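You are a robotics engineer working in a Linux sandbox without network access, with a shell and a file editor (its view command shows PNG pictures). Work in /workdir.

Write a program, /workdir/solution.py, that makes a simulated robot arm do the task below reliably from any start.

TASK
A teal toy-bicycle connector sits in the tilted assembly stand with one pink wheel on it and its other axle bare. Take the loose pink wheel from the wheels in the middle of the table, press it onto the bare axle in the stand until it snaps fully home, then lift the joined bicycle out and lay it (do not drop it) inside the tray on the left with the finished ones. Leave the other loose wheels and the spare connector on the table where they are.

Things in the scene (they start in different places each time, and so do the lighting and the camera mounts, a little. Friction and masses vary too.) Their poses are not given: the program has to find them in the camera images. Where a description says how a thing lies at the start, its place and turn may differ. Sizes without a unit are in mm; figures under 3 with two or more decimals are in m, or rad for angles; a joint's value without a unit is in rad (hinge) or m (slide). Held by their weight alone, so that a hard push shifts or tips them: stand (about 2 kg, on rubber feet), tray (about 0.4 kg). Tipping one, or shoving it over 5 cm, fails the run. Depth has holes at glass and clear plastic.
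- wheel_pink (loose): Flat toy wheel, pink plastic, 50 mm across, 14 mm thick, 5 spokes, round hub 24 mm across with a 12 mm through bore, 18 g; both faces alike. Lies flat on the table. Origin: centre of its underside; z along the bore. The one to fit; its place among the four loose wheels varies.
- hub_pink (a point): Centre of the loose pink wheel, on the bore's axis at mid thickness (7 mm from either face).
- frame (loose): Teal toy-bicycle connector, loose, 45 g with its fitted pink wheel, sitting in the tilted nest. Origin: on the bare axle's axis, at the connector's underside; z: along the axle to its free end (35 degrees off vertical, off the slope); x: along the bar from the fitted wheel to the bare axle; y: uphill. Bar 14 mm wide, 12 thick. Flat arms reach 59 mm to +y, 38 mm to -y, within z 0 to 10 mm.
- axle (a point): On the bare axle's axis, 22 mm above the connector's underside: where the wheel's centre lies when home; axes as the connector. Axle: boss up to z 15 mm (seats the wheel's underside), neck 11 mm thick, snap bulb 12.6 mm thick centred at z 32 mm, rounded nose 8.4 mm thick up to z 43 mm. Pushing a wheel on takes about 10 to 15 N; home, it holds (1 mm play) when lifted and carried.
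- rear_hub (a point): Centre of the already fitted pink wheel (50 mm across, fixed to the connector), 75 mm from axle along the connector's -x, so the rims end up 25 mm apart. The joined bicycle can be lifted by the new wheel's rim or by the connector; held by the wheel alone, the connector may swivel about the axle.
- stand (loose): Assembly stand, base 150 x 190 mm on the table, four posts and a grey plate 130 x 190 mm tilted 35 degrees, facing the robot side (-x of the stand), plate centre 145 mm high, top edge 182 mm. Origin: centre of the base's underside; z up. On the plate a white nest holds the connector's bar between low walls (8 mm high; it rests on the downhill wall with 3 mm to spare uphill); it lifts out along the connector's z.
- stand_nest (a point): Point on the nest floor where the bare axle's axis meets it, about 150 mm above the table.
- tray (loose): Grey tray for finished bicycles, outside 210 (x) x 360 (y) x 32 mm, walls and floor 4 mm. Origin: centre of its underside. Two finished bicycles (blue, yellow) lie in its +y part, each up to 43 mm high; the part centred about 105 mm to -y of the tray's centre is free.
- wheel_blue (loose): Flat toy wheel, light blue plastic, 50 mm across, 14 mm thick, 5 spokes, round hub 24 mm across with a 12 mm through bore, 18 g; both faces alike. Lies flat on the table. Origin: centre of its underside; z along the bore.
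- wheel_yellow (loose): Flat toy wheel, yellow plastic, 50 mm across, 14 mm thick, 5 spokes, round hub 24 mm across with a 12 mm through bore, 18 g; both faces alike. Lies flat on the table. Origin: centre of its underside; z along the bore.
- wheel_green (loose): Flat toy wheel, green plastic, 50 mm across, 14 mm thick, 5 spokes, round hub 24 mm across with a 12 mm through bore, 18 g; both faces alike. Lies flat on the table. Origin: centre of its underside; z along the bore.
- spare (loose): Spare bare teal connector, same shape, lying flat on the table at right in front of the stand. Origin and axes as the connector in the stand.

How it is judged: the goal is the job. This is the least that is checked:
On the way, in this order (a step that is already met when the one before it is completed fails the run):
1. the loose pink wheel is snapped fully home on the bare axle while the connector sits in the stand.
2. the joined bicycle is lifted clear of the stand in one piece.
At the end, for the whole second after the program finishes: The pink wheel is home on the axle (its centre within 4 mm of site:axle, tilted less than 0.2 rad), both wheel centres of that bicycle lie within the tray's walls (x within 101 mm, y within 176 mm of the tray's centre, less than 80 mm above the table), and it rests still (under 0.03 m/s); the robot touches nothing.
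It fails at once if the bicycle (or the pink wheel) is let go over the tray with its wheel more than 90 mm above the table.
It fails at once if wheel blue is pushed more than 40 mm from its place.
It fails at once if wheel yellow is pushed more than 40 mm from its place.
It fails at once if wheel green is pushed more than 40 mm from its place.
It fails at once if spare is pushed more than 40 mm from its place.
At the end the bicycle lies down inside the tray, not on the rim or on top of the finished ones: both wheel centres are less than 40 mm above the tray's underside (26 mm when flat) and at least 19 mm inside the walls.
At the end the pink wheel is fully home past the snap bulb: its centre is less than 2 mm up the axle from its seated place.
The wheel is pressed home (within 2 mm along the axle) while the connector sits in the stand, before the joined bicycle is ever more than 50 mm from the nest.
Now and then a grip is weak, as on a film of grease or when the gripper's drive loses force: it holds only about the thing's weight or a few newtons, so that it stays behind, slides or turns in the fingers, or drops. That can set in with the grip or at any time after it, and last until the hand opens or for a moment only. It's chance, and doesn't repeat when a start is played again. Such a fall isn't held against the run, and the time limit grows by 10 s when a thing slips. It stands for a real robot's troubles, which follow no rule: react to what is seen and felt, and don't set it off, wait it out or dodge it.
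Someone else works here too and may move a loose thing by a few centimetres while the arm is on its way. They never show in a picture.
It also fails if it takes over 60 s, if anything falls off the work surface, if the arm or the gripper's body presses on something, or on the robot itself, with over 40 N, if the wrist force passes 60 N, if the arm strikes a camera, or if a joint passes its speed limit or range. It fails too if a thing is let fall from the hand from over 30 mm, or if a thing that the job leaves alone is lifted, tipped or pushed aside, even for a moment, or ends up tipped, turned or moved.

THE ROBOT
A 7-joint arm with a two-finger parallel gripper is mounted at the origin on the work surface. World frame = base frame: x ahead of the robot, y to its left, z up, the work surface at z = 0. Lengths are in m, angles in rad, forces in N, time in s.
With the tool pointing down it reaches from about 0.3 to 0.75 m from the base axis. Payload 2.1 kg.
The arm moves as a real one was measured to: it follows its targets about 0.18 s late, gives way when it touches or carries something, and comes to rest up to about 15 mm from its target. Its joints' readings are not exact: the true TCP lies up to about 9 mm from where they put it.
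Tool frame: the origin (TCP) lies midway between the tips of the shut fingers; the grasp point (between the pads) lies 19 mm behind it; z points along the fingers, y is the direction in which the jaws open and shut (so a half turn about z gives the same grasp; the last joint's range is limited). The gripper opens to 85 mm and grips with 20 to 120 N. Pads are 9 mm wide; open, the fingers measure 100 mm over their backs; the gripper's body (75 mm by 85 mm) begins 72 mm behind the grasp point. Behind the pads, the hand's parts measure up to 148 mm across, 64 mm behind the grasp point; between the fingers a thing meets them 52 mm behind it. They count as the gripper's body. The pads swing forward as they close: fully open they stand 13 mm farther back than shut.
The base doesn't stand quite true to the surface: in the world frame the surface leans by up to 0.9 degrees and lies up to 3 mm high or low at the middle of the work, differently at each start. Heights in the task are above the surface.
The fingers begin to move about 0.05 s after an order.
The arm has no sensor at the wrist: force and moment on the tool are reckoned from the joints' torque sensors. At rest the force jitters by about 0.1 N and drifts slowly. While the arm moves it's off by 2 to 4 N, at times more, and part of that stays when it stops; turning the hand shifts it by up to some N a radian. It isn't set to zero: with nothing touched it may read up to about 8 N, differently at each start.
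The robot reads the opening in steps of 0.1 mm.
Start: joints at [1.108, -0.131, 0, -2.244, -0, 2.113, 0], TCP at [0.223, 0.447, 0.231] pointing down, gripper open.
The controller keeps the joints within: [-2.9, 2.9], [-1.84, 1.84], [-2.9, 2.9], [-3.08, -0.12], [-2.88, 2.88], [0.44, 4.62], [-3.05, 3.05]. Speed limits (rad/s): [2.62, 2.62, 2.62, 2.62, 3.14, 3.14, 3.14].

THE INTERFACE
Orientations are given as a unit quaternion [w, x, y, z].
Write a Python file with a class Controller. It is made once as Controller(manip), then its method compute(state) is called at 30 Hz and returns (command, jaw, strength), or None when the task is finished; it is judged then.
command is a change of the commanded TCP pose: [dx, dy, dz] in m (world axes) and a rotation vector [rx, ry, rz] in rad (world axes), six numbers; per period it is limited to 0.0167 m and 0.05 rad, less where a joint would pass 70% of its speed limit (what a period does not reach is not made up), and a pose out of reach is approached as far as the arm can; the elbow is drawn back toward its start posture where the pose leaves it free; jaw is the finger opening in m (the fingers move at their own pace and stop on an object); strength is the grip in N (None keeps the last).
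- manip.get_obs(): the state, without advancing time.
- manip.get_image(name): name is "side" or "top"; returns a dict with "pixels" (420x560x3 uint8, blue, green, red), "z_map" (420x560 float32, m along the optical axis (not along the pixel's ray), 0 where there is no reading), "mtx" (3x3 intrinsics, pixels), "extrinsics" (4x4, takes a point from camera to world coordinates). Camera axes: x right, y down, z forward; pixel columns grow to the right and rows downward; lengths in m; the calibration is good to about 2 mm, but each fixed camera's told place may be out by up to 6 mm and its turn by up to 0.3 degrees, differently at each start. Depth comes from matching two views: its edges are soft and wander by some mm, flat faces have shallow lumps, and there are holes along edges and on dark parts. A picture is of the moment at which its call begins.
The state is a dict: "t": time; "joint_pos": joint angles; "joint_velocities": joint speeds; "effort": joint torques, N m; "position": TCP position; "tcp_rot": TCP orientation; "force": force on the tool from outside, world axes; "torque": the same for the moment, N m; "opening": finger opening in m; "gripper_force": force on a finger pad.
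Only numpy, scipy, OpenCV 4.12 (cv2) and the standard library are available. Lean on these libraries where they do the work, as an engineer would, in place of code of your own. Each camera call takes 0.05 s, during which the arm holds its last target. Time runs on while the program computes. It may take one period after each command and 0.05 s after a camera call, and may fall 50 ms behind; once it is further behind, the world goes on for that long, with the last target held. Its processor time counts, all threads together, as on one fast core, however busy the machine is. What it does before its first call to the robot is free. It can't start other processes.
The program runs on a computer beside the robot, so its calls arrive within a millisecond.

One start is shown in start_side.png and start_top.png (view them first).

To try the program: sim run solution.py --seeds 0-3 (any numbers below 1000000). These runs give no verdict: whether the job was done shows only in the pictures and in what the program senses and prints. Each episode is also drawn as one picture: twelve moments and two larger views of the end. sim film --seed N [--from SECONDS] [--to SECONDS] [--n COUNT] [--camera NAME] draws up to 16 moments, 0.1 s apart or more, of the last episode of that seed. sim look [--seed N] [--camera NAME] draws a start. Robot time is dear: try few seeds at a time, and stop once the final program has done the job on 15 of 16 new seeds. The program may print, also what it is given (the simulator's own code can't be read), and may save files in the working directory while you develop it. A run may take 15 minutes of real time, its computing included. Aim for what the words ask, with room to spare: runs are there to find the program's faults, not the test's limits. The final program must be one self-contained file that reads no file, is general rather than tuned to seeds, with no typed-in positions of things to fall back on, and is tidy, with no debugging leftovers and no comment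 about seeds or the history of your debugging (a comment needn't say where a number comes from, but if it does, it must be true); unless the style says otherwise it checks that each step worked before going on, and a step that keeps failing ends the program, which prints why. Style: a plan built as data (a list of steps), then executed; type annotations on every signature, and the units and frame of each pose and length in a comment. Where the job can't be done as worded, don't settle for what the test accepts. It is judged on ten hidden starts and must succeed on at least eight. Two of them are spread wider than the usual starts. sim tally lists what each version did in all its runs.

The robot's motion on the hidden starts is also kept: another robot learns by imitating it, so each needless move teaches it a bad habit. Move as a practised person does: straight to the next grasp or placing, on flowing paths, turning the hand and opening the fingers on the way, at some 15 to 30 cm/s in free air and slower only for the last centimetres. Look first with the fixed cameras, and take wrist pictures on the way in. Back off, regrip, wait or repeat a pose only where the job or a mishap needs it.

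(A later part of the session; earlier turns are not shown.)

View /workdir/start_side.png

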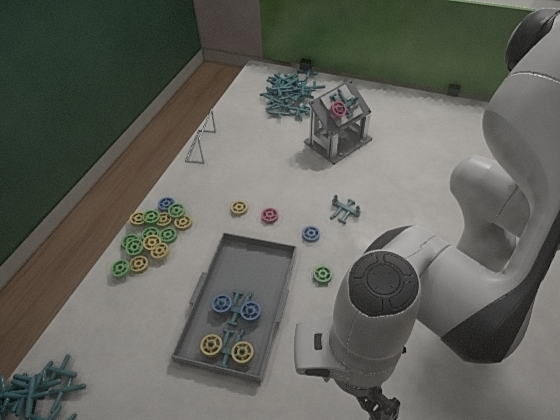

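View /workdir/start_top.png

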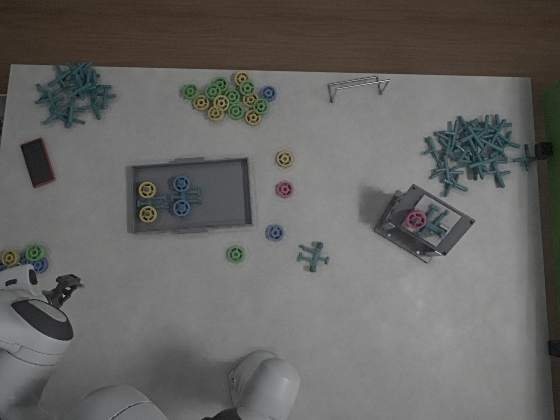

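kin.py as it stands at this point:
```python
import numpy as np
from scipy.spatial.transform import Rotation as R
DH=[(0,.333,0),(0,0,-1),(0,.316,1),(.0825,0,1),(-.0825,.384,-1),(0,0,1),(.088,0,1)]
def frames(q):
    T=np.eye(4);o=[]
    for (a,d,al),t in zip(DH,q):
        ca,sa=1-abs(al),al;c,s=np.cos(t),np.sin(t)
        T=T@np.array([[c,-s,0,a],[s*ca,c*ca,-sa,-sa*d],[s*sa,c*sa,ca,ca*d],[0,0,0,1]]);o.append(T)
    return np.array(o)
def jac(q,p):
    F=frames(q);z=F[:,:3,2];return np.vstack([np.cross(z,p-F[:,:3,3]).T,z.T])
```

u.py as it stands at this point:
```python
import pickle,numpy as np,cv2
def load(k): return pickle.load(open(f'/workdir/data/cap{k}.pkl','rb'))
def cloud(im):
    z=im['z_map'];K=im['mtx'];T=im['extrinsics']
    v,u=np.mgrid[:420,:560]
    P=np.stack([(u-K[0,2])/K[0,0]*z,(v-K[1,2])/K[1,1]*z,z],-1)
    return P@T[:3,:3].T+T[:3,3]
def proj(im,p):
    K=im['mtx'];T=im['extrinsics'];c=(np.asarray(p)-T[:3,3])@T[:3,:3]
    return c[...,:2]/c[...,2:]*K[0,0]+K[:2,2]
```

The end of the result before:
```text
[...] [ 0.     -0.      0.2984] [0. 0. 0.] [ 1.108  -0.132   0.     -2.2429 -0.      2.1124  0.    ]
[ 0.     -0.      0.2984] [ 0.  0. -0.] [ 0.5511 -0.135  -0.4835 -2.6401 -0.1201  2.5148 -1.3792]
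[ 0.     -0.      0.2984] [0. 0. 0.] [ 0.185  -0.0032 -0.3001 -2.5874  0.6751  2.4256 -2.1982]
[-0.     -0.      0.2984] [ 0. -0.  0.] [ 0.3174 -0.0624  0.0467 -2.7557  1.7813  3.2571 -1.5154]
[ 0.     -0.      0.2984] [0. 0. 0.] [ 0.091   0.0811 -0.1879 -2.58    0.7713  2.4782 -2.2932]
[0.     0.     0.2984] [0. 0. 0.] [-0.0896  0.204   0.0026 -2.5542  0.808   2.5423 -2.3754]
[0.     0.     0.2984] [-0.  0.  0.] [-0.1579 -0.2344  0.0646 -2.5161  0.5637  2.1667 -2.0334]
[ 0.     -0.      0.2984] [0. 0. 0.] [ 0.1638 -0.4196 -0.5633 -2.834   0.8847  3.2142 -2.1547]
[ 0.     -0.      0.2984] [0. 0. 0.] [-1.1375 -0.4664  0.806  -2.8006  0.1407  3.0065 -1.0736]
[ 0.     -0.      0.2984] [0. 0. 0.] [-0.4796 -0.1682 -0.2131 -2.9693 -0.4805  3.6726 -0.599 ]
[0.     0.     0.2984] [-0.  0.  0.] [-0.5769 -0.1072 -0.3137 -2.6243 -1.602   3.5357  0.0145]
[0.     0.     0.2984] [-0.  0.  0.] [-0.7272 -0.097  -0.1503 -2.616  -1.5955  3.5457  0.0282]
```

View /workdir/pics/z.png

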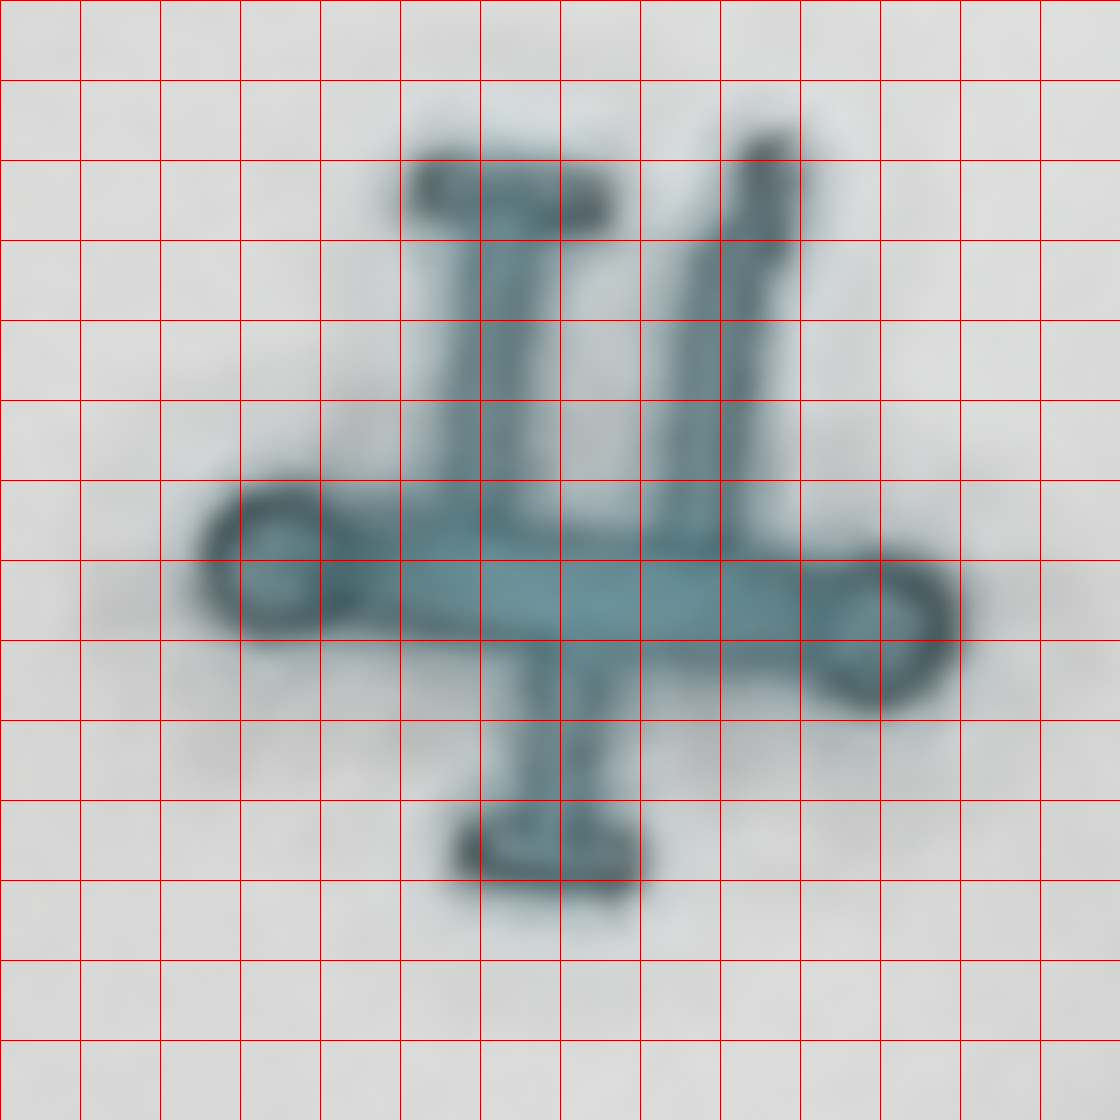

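```bash
cd /workdir; cat > idn.py <<'E'
from kin import *;import pickle
np.set_printoptions(precision=4,suppress=True,linewidth=200)
log,_=pickle.load(open('ex1.pkl','rb'))
t=np.array([l['t'] for l in log]);q=np.array([l['joint_pos'] for l in log]);qd=np.array([l['joint_velocities'] for l in log])
E=np.array([np.r_[l['cmd']-l['position'],(R.from_quat(l['cr'],scalar_first=True)*R.from_quat(l['tcp_rot'],scalar_first=True).inv()).as_rotvec()] for l in log])
J=np.array([jac(l['joint_pos'],l['position']) for l in log]);qdd=np.gradient(qd,t,axis=0)
ok=(t<14.1)|(t>16.2);W=np.array([1,1,1,.2,.2,.2])
for w in(.0003,.001,.002,.004,.008):
    z=np.zeros_like(q)
    for i in range(1,len(q)):
        d=q[i]-q[i-1];z[i]=np.sign(d)+(z[i-1]-np.sign(d))*np.exp(-abs(d)/w)
    X=np.concatenate([J*qd[:,None],J*z[:,None],J*qdd[:,None],J],2)*W[:,None]
    A=X[ok].reshape(-1,28);y=(E*W)[ok].ravel();c=np.linalg.lstsq(A,y,rcond=None)[0]
    r=(E*W-X@c)/W;print(w,r[ok].std(0)*1e3,r[t>27].std(0)*1e3);print(c.reshape(4,7))
for i in np.where((t>30.0)&(t<31.9))[0]:print(round(t[i],2),(log[i]['cmd']*1e3).round(1),(log[i]['position']*1e3).round(2),qd[i],log[i]['force'].round(1))
E
python3 idn.py
```

```text
0.0003 [ 4.0174  2.8563  3.8965  9.019  11.2049 10.1079] [2.2483 1.3761 1.0583 3.9444 2.1253 4.2366]
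[[ 0.1832  0.1653  0.171   0.1997  0.1731  0.1727  0.1949]
 [ 0.0027  0.0081  0.0017  0.0064  0.006   0.0077  0.0143]
 [ 0.0044  0.0109  0.0057  0.0071  0.004   0.0006  0.0062]
 [-0.0032 -0.0062  0.0048 -0.0017  0.003   0.0011 -0.0051]]
0.001 [ 4.2343  2.9319  4.0199  9.4756 11.4045 10.617 ] [2.5206 1.3973 1.4022 4.4179 2.273  4.7472]
[[ 0.1856  0.1685  0.1741  0.2036  0.1764  0.1736  0.1996]
 [ 0.0018  0.007   0.001   0.0051  0.0033  0.0063  0.0116]
 [ 0.0048  0.0115  0.0061  0.0077  0.0042  0.0013  0.0067]
 [-0.0031 -0.0058  0.0047 -0.0016  0.0019  0.0015 -0.0043]]
0.002 [ 4.3259  2.9659  4.0731  9.6313 11.5053 10.788 ] [2.6158 1.4039 1.5331 4.4444 2.3856 4.8927]
[[ 0.1872  0.1706  0.1758  0.205   0.1775  0.1739  0.2011]
 [ 0.0012  0.0064  0.0006  0.0045  0.0024  0.0057  0.0106]
 [ 0.005   0.012   0.0063  0.0081  0.0043  0.0016  0.007 ]
 [-0.0026 -0.0056  0.004  -0.0016  0.0015  0.0017 -0.004 ]]
0.004 [ 4.3977  2.988   4.1253  9.7504 11.6046 10.8646] [2.6822 1.358  1.6317 4.4772 2.4532 4.9529]
[[ 0.1891  0.173   0.1778  0.2058  0.1782  0.1741  0.2021]
 [ 0.0005  0.0058  0.0001  0.0041  0.0019  0.0052  0.01  ]
 [ 0.0051  0.0127  0.0064  0.0086  0.0045  0.002   0.0073]
 [-0.0018 -0.0054  0.0031 -0.0015  0.0012  0.0018 -0.0038]]
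0.008 [ 4.4525  3.0033  4.17    9.8645 11.7047 10.8594] [2.7279 1.3019 1.6986 4.5432 2.5215 4.9685]
[[ 0.1911  0.1755  0.1797  0.2063  0.1786  0.174   0.2026]
 [-0.0003  0.0053 -0.0005  0.0038  0.0017  0.0049  0.0096]
 [ 0.0051  0.0133  0.0064  0.0092  0.0047  0.0024  0.0077]
 [-0.0007 -0.0052  0.0019 -0.0015  0.0009  0.002  -0.0035]]
30.02 [ 458.1 -239.8  196.3] [ 456.5  -242.66  195.95] [-0.0352  0.0021  0.0464 -0.0001  0.0212  0.0006  0.    ] [ 1.9  1.4 -2.8]
30.05 [ 458.1 -239.8  196.3] [ 456.69 -242.54  196.  ] [-0.0298  0.0012  0.0502 -0.0002  0.0285  0.0008 -0.0005] [ 2.1  1.1 -2.8]
30.08 [ 458.1 -239.8  196.3] [ 456.96 -242.31  196.06] [-0.0259  0.002   0.0511  0.0009  0.0277  0.0005  0.0008] [ 2.2  1.  -2.7]
30.12 [ 458.1 -239.8  196.3] [ 457.24 -242.05  196.12] [-0.0241  0.0018  0.0509 -0.0003  0.0246  0.      0.0001] [ 2.   1.3 -2.6]
30.15 [ 458.1 -239.8  196.3] [ 457.5  -241.78  196.17] [-0.0251  0.0016  0.0489  0.0001  0.0206 -0.0001 -0.0001] [ 2.2  1.4 -2.4]
30.18 [ 458.1 -239.8  196.3] [ 457.72 -241.51  196.19] [-0.0264  0.0014  0.0454  0.0006  0.0151  0.      0.0001] [ 2.2  1.5 -2.4]
30.22 [ 458.1 -239.8  196.3] [ 457.89 -241.32  196.2 ] [-0.0268  0.001   0.0424  0.0003  0.0106 -0.0005  0.0004] [ 2.2  1.5 -2.5]
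30.25 [ 458.1 -239.8  196.3] [ 458.   -241.18  196.19] [-0.0294  0.0019  0.0391  0.0009  0.0076  0.0004  0.0003] [ 2.1  1.6 -2.5]
30.28 [ 458.1 -239.8  196.3] [ 458.08 -241.08  196.19] [-0.0306  0.001   0.0368  0.0003  0.0051 -0.0001  0.0004] [ 2.2  1.6 -2.4]
30.32 [ 458.5 -239.5  196.3] [ 458.11 -241.05  196.17] [-0.0324  0.      0.0348 -0.0014  0.0037  0.0005  0.0001] [ 2.2  1.5 -2.4]
30.35 [ 459.3 -238.9  196.3] [ 458.12 -241.04  196.16] [-0.0329 -0.0003  0.0339 -0.0007  0.0021 -0.0005  0.0002] [ 2.3  1.5 -2.5]
30.38 [ 459.7 -238.6  196.3] [ 458.14 -241.06  196.15] [-0.0322  0.0005  0.0354  0.0001  0.0077 -0.0007 -0.0001] [ 2.2  1.5 -2.7]
30.42 [ 459.7 -238.6  196.3] [ 458.22 -241.02  196.18] [-0.0287  0.0004  0.0391 -0.0007  0.0197  0.0006 -0.0007] [ 2.2  1.3 -2.5]
30.45 [ 459.7 -238.6  196.3] [ 458.4  -240.91  196.23] [-0.0233  0.0015  0.0423  0.0008  0.0265  0.0006 -0.0001] [ 2.3  1.3 -2.5]
30.48 [ 459.7 -238.6  196.3] [ 458.65 -240.71  196.29] [-0.0202  0.0021  0.0445  0.0009  0.0277 -0.0002 -0.0003] [ 2.5  1.4 -2.4]
30.52 [ 459.7 -238.6  196.3] [ 458.91 -240.45  196.35] [-0.0187  0.0019  0.0429 -0.0001  0.0234 -0.0006  0.0006] [ 2.5  1.2 -2.3]
30.55 [ 459.7 -238.6  196.3] [ 459.16 -240.18  196.38] [-0.0186  0.0017  0.0412 -0.0003  0.0196 -0.0002  0.0002] [ 2.4  1.1 -2.4]
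30.58 [ 459.7 -238.6  196.3] [ 459.37 -239.95  196.41] [-0.0192  0.0025  0.0383 -0.0001  0.0147 -0.0003  0.0006] [ 2.5  1.1 -2.3]
30.62 [ 459.7 -238.6  196.3] [ 459.53 -239.75  196.41] [-0.0208  0.0018  0.035   0.0006  0.0106 -0.0006 -0.0005] [ 2.7  1.2 -2.2]
30.65 [ 459.7 -238.6  196.3] [ 459.64 -239.61  196.41] [-0.0228  0.0015  0.0329  0.0002  0.0082 -0.0004 -0.0001] [ 2.5  1.3 -2.3]
30.68 [ 459.7 -238.6  196.3] [ 459.71 -239.51  196.4 ] [-0.0241  0.0015  0.0309 -0.0003  0.0053  0.0006 -0.0001] [ 2.4  1.3 -2.2]
30.72 [ 460.1 -238.2  196.3] [ 459.75 -239.48  196.38] [-0.026   0.001   0.0277  0.0002  0.002   0.0001  0.0002] [ 2.4  1.4 -2.1]
30.75 [ 460.8 -237.6  196.3] [ 459.76 -239.47  196.36] [-0.0261  0.0007  0.0275  0.0005  0.0017 -0.0007  0.0002] [ 2.4  1.4 -2.1]
30.78 [ 461.2 -237.3  196.3] [ 459.77 -239.47  196.36] [-0.0265  0.001   0.0281  0.0004  0.0071 -0.0005 -0.0007] [ 2.4  1.3 -2. ]
30.82 [ 461.2 -237.3  196.3] [ 459.85 -239.44  196.38] [-0.0221  0.0005  0.0331 -0.001   0.0195  0.     -0.0001] [ 2.3  1.2 -2. ]
30.85 [ 461.2 -237.3  196.3] [ 460.04 -239.32  196.43] [-0.0171  0.0011  0.0363  0.0004  0.0272  0.0002 -0.0002] [ 2.5  1.2 -1.9]
30.88 [ 461.2 -237.3  196.3] [ 460.29 -239.11  196.49] [-0.0134  0.0011  0.0382 -0.0008  0.0275  0.0001  0.    ] [ 2.2  0.9 -1.7]
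30.92 [ 461.2 -237.3  196.3] [ 460.55 -238.85  196.55] [-0.0124  0.0016  0.0381 -0.0003  0.0241 -0.0001 -0.0004] [ 2.1  1.  -1.7]
30.95 [ 461.2 -237.3  196.3] [ 460.8  -238.58  196.59] [-0.0119  0.0022  0.0353  0.0012  0.0183 -0.0011  0.0014] [ 2.1  1.1 -1.7]
30.98 [ 461.2 -237.3  196.3] [ 461.01 -238.33  196.61] [-0.0131  0.0016  0.0323  0.0008  0.0143  0.0003  0.0001] [ 2.2  1.1 -1.8]
31.02 [ 461.2 -237.3  196.3] [ 461.17 -238.13  196.62] [-0.0152  0.0021  0.0302  0.      0.0107 -0.0001  0.0002] [ 2.4  1.  -1.9]
31.05 [ 461.2 -237.3  196.3] [ 461.29 -237.99  196.62] [-0.0166  0.0009  0.0269 -0.0004  0.0068  0.0003 -0.0003] [ 2.3  0.9 -2. ]
31.08 [ 461.2 -237.3  196.3] [ 461.36 -237.89  196.61] [-0.019   0.0007  0.0249  0.0003  0.0042 -0.     -0.0002] [ 2.2  0.9 -1.9]
31.12 [ 461.6 -237.   196.3] [ 461.39 -237.85  196.59] [-0.0201  0.0014  0.0225 -0.001   0.0026  0.0001  0.0006] [ 2.2  0.8 -1.9]
31.15 [ 462.4 -236.4  196.3] [ 461.4  -237.84  196.58] [-0.0211  0.0003  0.0213 -0.0006  0.0022 -0.0007 -0.0004] [ 2.3  0.8 -1.8]
31.18 [ 462.8 -236.1  196.3] [ 461.42 -237.84  196.57] [-0.0203  0.      0.0235  0.0004  0.0074 -0.0003  0.0004] [ 2.2  0.8 -1.9]
31.22 [ 462.8 -236.1  196.3] [ 461.5  -237.8   196.59] [-0.0164  0.0009  0.0269  0.0004  0.0181 -0.0003 -0.    ] [ 2.2  0.7 -2. ]
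31.25 [ 462.8 -236.1  196.3] [ 461.68 -237.68  196.66] [-0.0124  0.0009  0.031  -0.0001  0.027   0.0001 -0.0001] [ 2.5  0.8 -2.1]
31.28 [ 462.8 -236.1  196.3] [ 461.94 -237.48  196.72] [-0.009   0.0014  0.0321  0.0005  0.0266  0.      0.0001] [ 2.8  0.8 -2.2]
31.32 [ 462.8 -236.1  196.3] [ 462.2  -237.21  196.78] [-0.007   0.0018  0.0321  0.0007  0.0233 -0.0011  0.0001] [ 2.7  0.8 -2.2]
31.35 [ 462.8 -236.1  196.3] [ 462.45 -236.92  196.82] [-0.0069  0.0022  0.0304 -0.0003  0.0189  0.0002 -0.0006] [ 2.6  0.8 -1.9]
31.38 [ 462.8 -236.1  196.3] [ 462.65 -236.68  196.84] [-0.0078  0.0017  0.0278 -0.0003  0.0143  0.0005 -0.    ] [ 2.6  1.  -2.2]
31.42 [ 462.8 -236.1  196.3] [ 462.82 -236.48  196.85] [-0.0101  0.0018  0.025  -0.0004  0.0106  0.0002  0.0001] [ 2.6  0.9 -2.2]
31.45 [ 462.8 -236.1  196.3] [ 462.93 -236.33  196.85] [-0.0119  0.0017  0.0236  0.0006  0.0071 -0.0006 -0.0008] [ 2.6  0.9 -2.1]
31.48 [ 462.8 -236.1  196.3] [ 463.   -236.24  196.83] [-0.0141  0.0007  0.0199  0.0006  0.0048 -0.0002 -0.0005] [ 2.6  0.9 -2.1]
31.52 [ 462.4 -236.4  196.3] [ 463.04 -236.19  196.82] [-0.0157  0.0008  0.0185 -0.0001  0.0031  0.0007 -0.0003] [ 2.5  0.9 -2.1]
31.55 [ 461.6 -237.   196.3] [ 463.05 -236.18  196.81] [-0.0165  0.0004  0.0169  0.0002  0.0012 -0.0002 -0.    ] [ 2.5  0.9 -2.1]
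31.58 [ 461.2 -237.3  196.3] [ 463.02 -236.23  196.8 ] [-0.0182  0.0014  0.0127  0.0004  0.      0.0007  0.0005] [ 2.5  1.  -2.2]
31.62 [ 461.2 -237.3  196.3] [ 462.94 -236.38  196.78] [-0.0226  0.0004  0.0087 -0.0006  0.001  -0.0005 -0.    ] [ 2.4  0.9 -2. ]
31.65 [ 461.2 -237.3  196.3] [ 462.8  -236.65  196.78] [-0.0251  0.0007  0.004   0.0011 -0.0002 -0.0002  0.0003] [ 2.5  1.  -1.8]
31.68 [ 461.2 -237.3  196.3] [ 462.61 -237.01  196.77] [-0.0285 -0.0002  0.0034 -0.0001 -0.0001  0.     -0.0001] [ 2.8  1.1 -2.1]
31.72 [ 461.2 -237.3  196.3] [ 462.42 -237.4   196.77] [-0.0282  0.0004  0.0033  0.0009 -0.0006 -0.0007  0.0003] [ 2.8  1.3 -2. ]
31.75 [ 461.2 -237.3  196.3] [ 462.23 -237.76  196.77] [-0.0279 -0.0005  0.0058 -0.0012  0.0002  0.0005 -0.    ] [ 2.6  1.2 -1.9]
31.78 [ 461.2 -237.3  196.3] [ 462.07 -238.07  196.77] [-0.025   0.0008  0.0073  0.0007 -0.0005 -0.0004  0.0002] [ 2.8  1.3 -2. ]
31.82 [ 461.2 -237.3  196.3] [ 461.94 -238.31  196.76] [-0.0231  0.0001  0.0105 -0.0005  0.0001 -0.0008 -0.0001] [ 2.7  1.2 -1.7]
31.85 [ 461.2 -237.3  196.3] [ 461.85 -238.48  196.76] [-0.0215  0.0009  0.0124  0.0003 -0.0004  0.0009  0.0001] [ 3.   1.4 -1.8]
31.88 [ 461.2 -237.3  196.3] [ 461.79 -238.59  196.75] [-0.0185 -0.      0.015   0.0007  0.0003 -0.0006 -0.0001] [ 3.1  1.3 -2. ]
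```

```bash
cd /workdir; cat > g1.py <<'E'
from u import *
from scipy.spatial.transform import Rotation as R
import itertools
log,shots=pickle.load(open('ex1.pkl','rb'))
def prism(yz,hx): return np.array([(s*hx,y,z) for y,z in yz for s in(-1,1)])
def hand(w):
    dy=w/2-5.7;dz=np.sqrt(57.5**2-dy**2);jy,jz=13.2+dy,60.9+dz
    ky,kz=jy+18,jz-6.5
    parts=[]
    for s in(-1,1):
        f=lambda yz,h:parts.append(prism([(s*y,z-162.6) for y,z in yz],h))
        f([(w/2,jz+7),(w/2+7.5,jz+7),(w/2+7.5,jz+44.5),(w/2,jz+44.5)],4.5)
        f([(jy-6,jz-4),(jy-6,jz+8),(jy+4,jz+14),(ky+5,kz+2),(ky,kz-5)],13)
        f([(8,60),(18,58),(jy+5,jz-3),(jy-5,jz+3)],19.5)
        a=np.arctan2(dz,dy)-np.arctan2(44,37);cy,cz=30.6+31.5*np.cos(a)+3.7*np.sin(a),54.9+31.5*np.sin(a)-3.7*np.cos(a)
        f([(cy-5,cz-4),(cy+5,cz-4),(ky+5,kz),(ky-4,kz)],9)
        f([(30,49),(30,60),(cy,cz+5),(cy,cz-5)],7)
    parts.append(prism([(y,z-162.6) for y in(-42,42) for z in(0,60)],15))
    parts.append(prism([(y,z-162.6) for y in(-20,20) for z in(0,71)],32))
    return [p*1e-3 for p in parts]
if __name__=='__main__':
  t=[]
  for i,n in[(1,'side'),(2,'side'),(3,'side'),(4,'side'),(5,'side'),(8,'side'),(9,'side'),(11,'top'),(11,'side')]:
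    im=shots[i][n];st=im['st'];Rm=R.from_quat(st['tcp_rot'],scalar_first=True).as_matrix();p=st['position']
    u,v=proj(im,p-Rm[:,2]*.06).astype(int)-40
    a=cv2.resize(cv2.convertScaleAbs(im['pixels'][v:v+80,u:u+80],alpha=2.),None,fx=8,fy=8,interpolation=cv2.INTER_CUBIC)
    for P in hand(st['opening']*1e3):
        uv=(proj(im,P@Rm.T+p)-[u,v]+.5)*8;cv2.polylines(a,[cv2.convexHull(uv.astype('i4'))],True,(0,0,255),1)
    t.append(a)
  cv2.imwrite('pics/z.png',np.vstack([np.hstack(t[i:i+3]) for i in range(0,9,3)]))
E
python3 g1.py
```

View /workdir/pics/z.png

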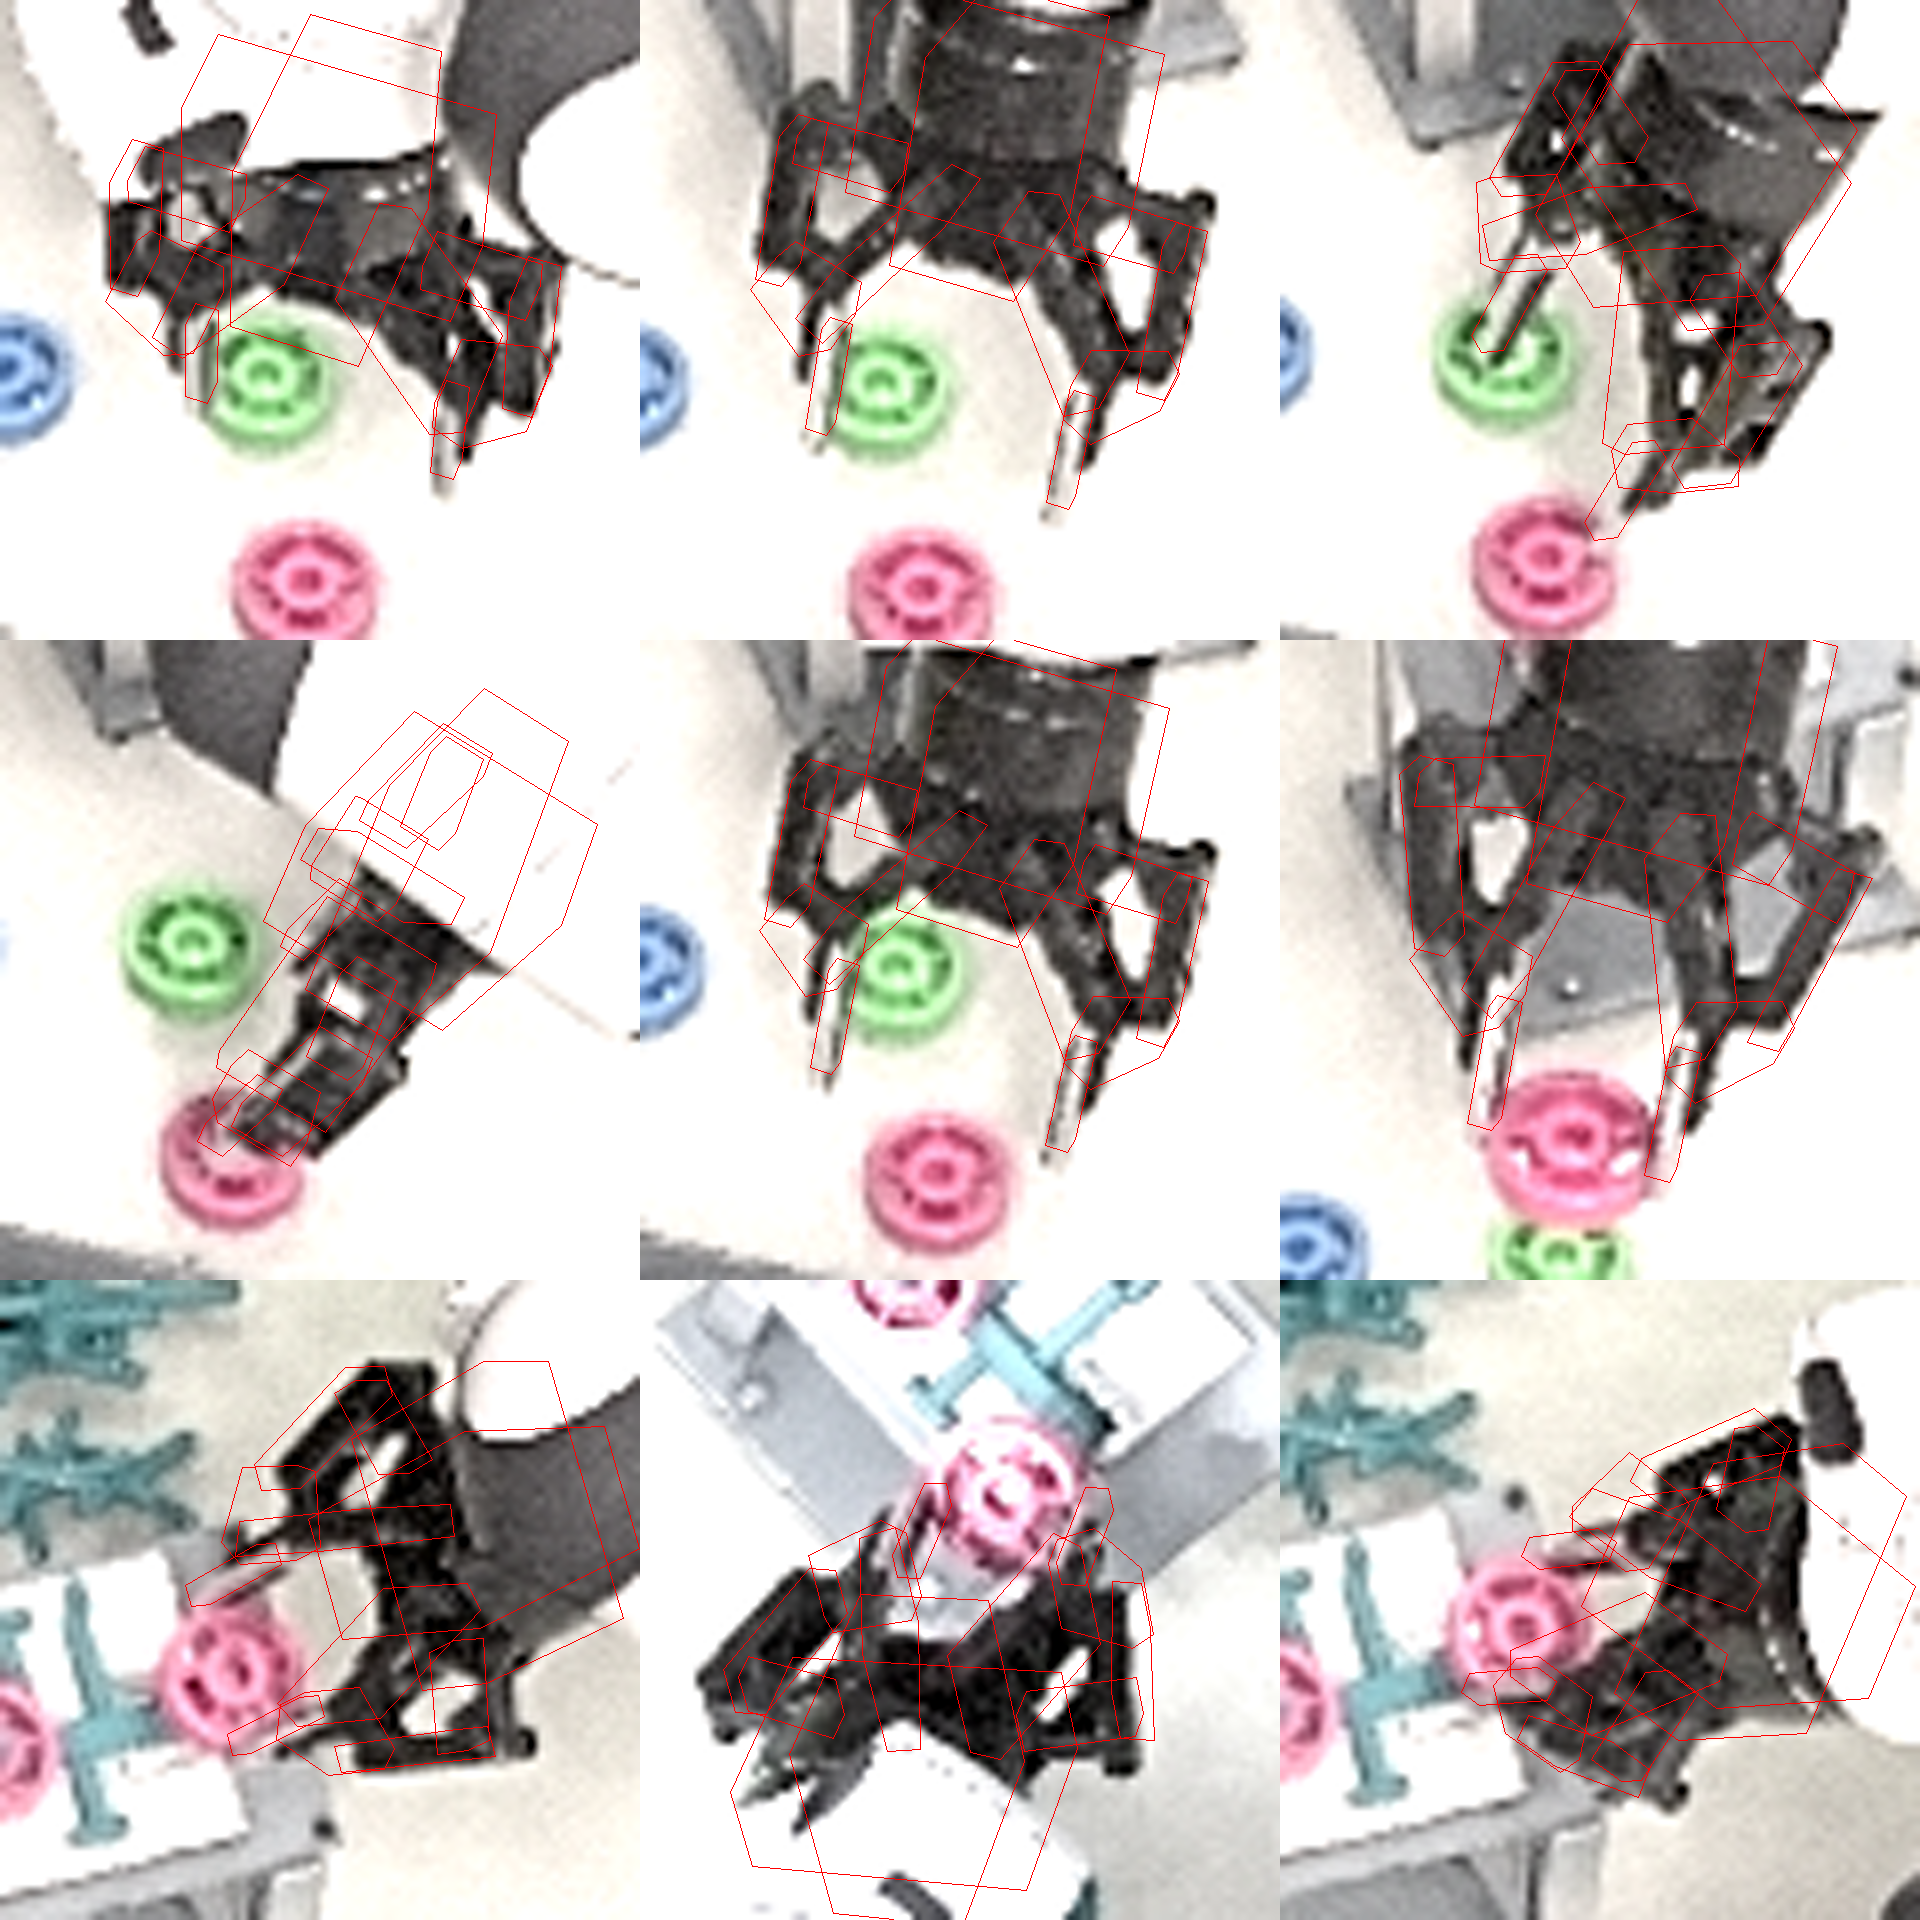

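```bash
cd /workdir; cat > g2.py <<'E'
from u import *
from scipy.spatial.transform import Rotation as R
from scipy.optimize import least_squares
log,shots=pickle.load(open('ex1.pkl','rb'))
def prism(yz,hx): return np.array([(s*hx,y,z) for y,z in yz for s in(-1,1)])
def link(a,b,r,h):
    ring=[(np.cos(t),np.sin(t)) for t in np.arange(8)*np.pi/4]
    return [(c[0]+r*u,c[1]+r*v) for c in(a,b) for u,v in ring],h
P0=dict(z0=-108,r1=5,h1=17,ky=18,kz=-6.5,r2=5,h2=12,fy=4,fz=25,r3=3,h3=6,cy=31.5,cz=-3.7,r4=4.5,h4=12,r5=5,h5=8,bz=10,bh=25,by=20,e=5,ez=-4)
def hand(w,P):
    dy=w/2-5.7;dz=np.sqrt(57.5**2-dy**2);z0=P['z0'];j=np.array([13.2+dy,z0+dz]);k=j+[P['ky'],P['kz']]
    a=np.arctan2(dz,dy)-np.arctan2(44,37);d=np.array([30.6,z0-6]);c=d+np.array([[np.cos(a),-np.sin(a)],[np.sin(a),np.cos(a)]])@[P['cy'],P['cz']]
    L=[link((13.2,z0),j,P['r1'],P['h1']),link(j,k,P['r2'],P['h2']),link(j+[P['fy'],0],j+[1,P['fz']],P['r3'],P['h3']),link(k,c,P['r4'],P['h4']),link(d,c+[P['e'],P['ez']],P['r5'],P['h5'])]
    parts=[prism([(s*y,z) for y,z in yz],h) for yz,h in L for s in(-1,1)]
    parts.append(prism([(s*y,z) for s in(-1,1) for y,z in((P['by'],z0+P['bz']),(38,z0-8),(38,z0-40))],P['bh']))
    return [p*1e-3 for p in parts]
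def render(im,parts,Rm,p,u,v,N,sh=(0,0),S=6):
    a=np.zeros((N*S,N*S),'u1')
    for P in parts:
        uv=((proj(im,P@Rm.T+p)+sh-[u,v]+.5)*S-.5)*16;cv2.fillConvexPoly(a,cv2.convexHull(uv.astype('i4')),255,cv2.LINE_8,4)
    return cv2.GaussianBlur(cv2.resize(a,(N,N),interpolation=cv2.INTER_AREA).astype('f4')/255,(0,0),.8)
D=[]
for i,n in[(1,'side'),(2,'side'),(3,'side'),(5,'side'),(6,'side'),(7,'side'),(8,'side'),(9,'side'),(11,'top'),(11,'side'),(12,'side'),(4,'side')]:
    im=shots[i][n];st=im['st'];Rm=R.from_quat(st['tcp_rot'],scalar_first=True).as_matrix();p=st['position']
    u,v=proj(im,p-Rm[:,2]*.06).astype(int)-40
    g=im['pixels'][v:v+80,u:u+80].max(2).astype('f4');d=cv2.GaussianBlur(np.clip((105-g)/55,0,1),(0,0),.7)
    box=np.array([(x,y,z) for x in(-.025,.025) for y,z in((-.08,-.1),(.08,-.1),(-.08,-.06),(.08,-.06),(-.055,-.02),(.055,-.02))])
    back=np.array([(.05*np.cos(t),.05*np.sin(t),z) for t in np.arange(12)*np.pi/6 for z in(-.16,-.3)])
    w=(render(im,[box],Rm,p,u,v,80)>.5)&(render(im,[back],Rm,p,u,v,80)<.5)
    D.append((im,Rm,p,u,v,st['opening']*1e3+(3 if st['opening']<.05 else 0),d,w,0 if i<8 else 1 if i==8 else 2 if n=='side' else 3))
keys=list(P0);x0=np.r_[[P0[k] for k in keys],np.zeros(8)]
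def res(x,show=None):
    P=dict(zip(keys,x));o=[]
    for im,Rm,p,u,v,w,d,W,g in D:
        m=render(im,hand(w,P),Rm,p,u,v,80,x[len(keys)+2*g:][:2]/2.5);o.append((m-d)[W])
        if show is not None:show.append(cv2.resize(np.dstack([W*.3,d,m])*255,None,fx=6,fy=6,interpolation=0))
    return np.r_[np.concatenate(o),(x-x0)*.05]
jac=lambda x:np.array([(res(x+e*.7)-res(x-e*.7))/1.4 for e in np.eye(len(x))]).T
r=least_squares(res,x0,jac,loss='soft_l1',f_scale=.2,max_nfev=25)
print({k:round(float(a),1) for k,a in zip(keys,r.x)},r.x[len(keys):].round(1),r.cost)
t=[];res(r.x,t);cv2.imwrite('pics/z.png',np.vstack([np.hstack(t[i:i+4]) for i in range(0,12,4)]))
E
time python3 g2.py
```

View /workdir/pics/z.png

```text
{'z0': -121.1, 'r1': 6.4, 'h1': 11.6, 'ky': 16.7, 'kz': -7.7, 'r2': 6.9, 'h2': 5.0, 'fy': 4.1, 'fz': 35.7, 'r3': 2.3, 'h3': 5.0, 'cy': 30.5, 'cz': -4.2, 'r4': 5.7, 'h4': 12.0, 'r5': 7.5, 'h5': 4.8, 'bz': 26.9, 'bh': 9.8, 'by': 23.6, 'e': -2.0, 'ez': 4.9} [-1.5  7.5 -3.5 11.5 -3.2  4.6 -1.4 -7.4] 220.1814399584592
[ WARN:0@7.194] global loadsave.cpp:1063 imwrite_ Unsupported depth image for selected encoder is fallbacked to CV_8U.

real	0m7.577s
user	0m12.492s
sys	0m0.365s
```

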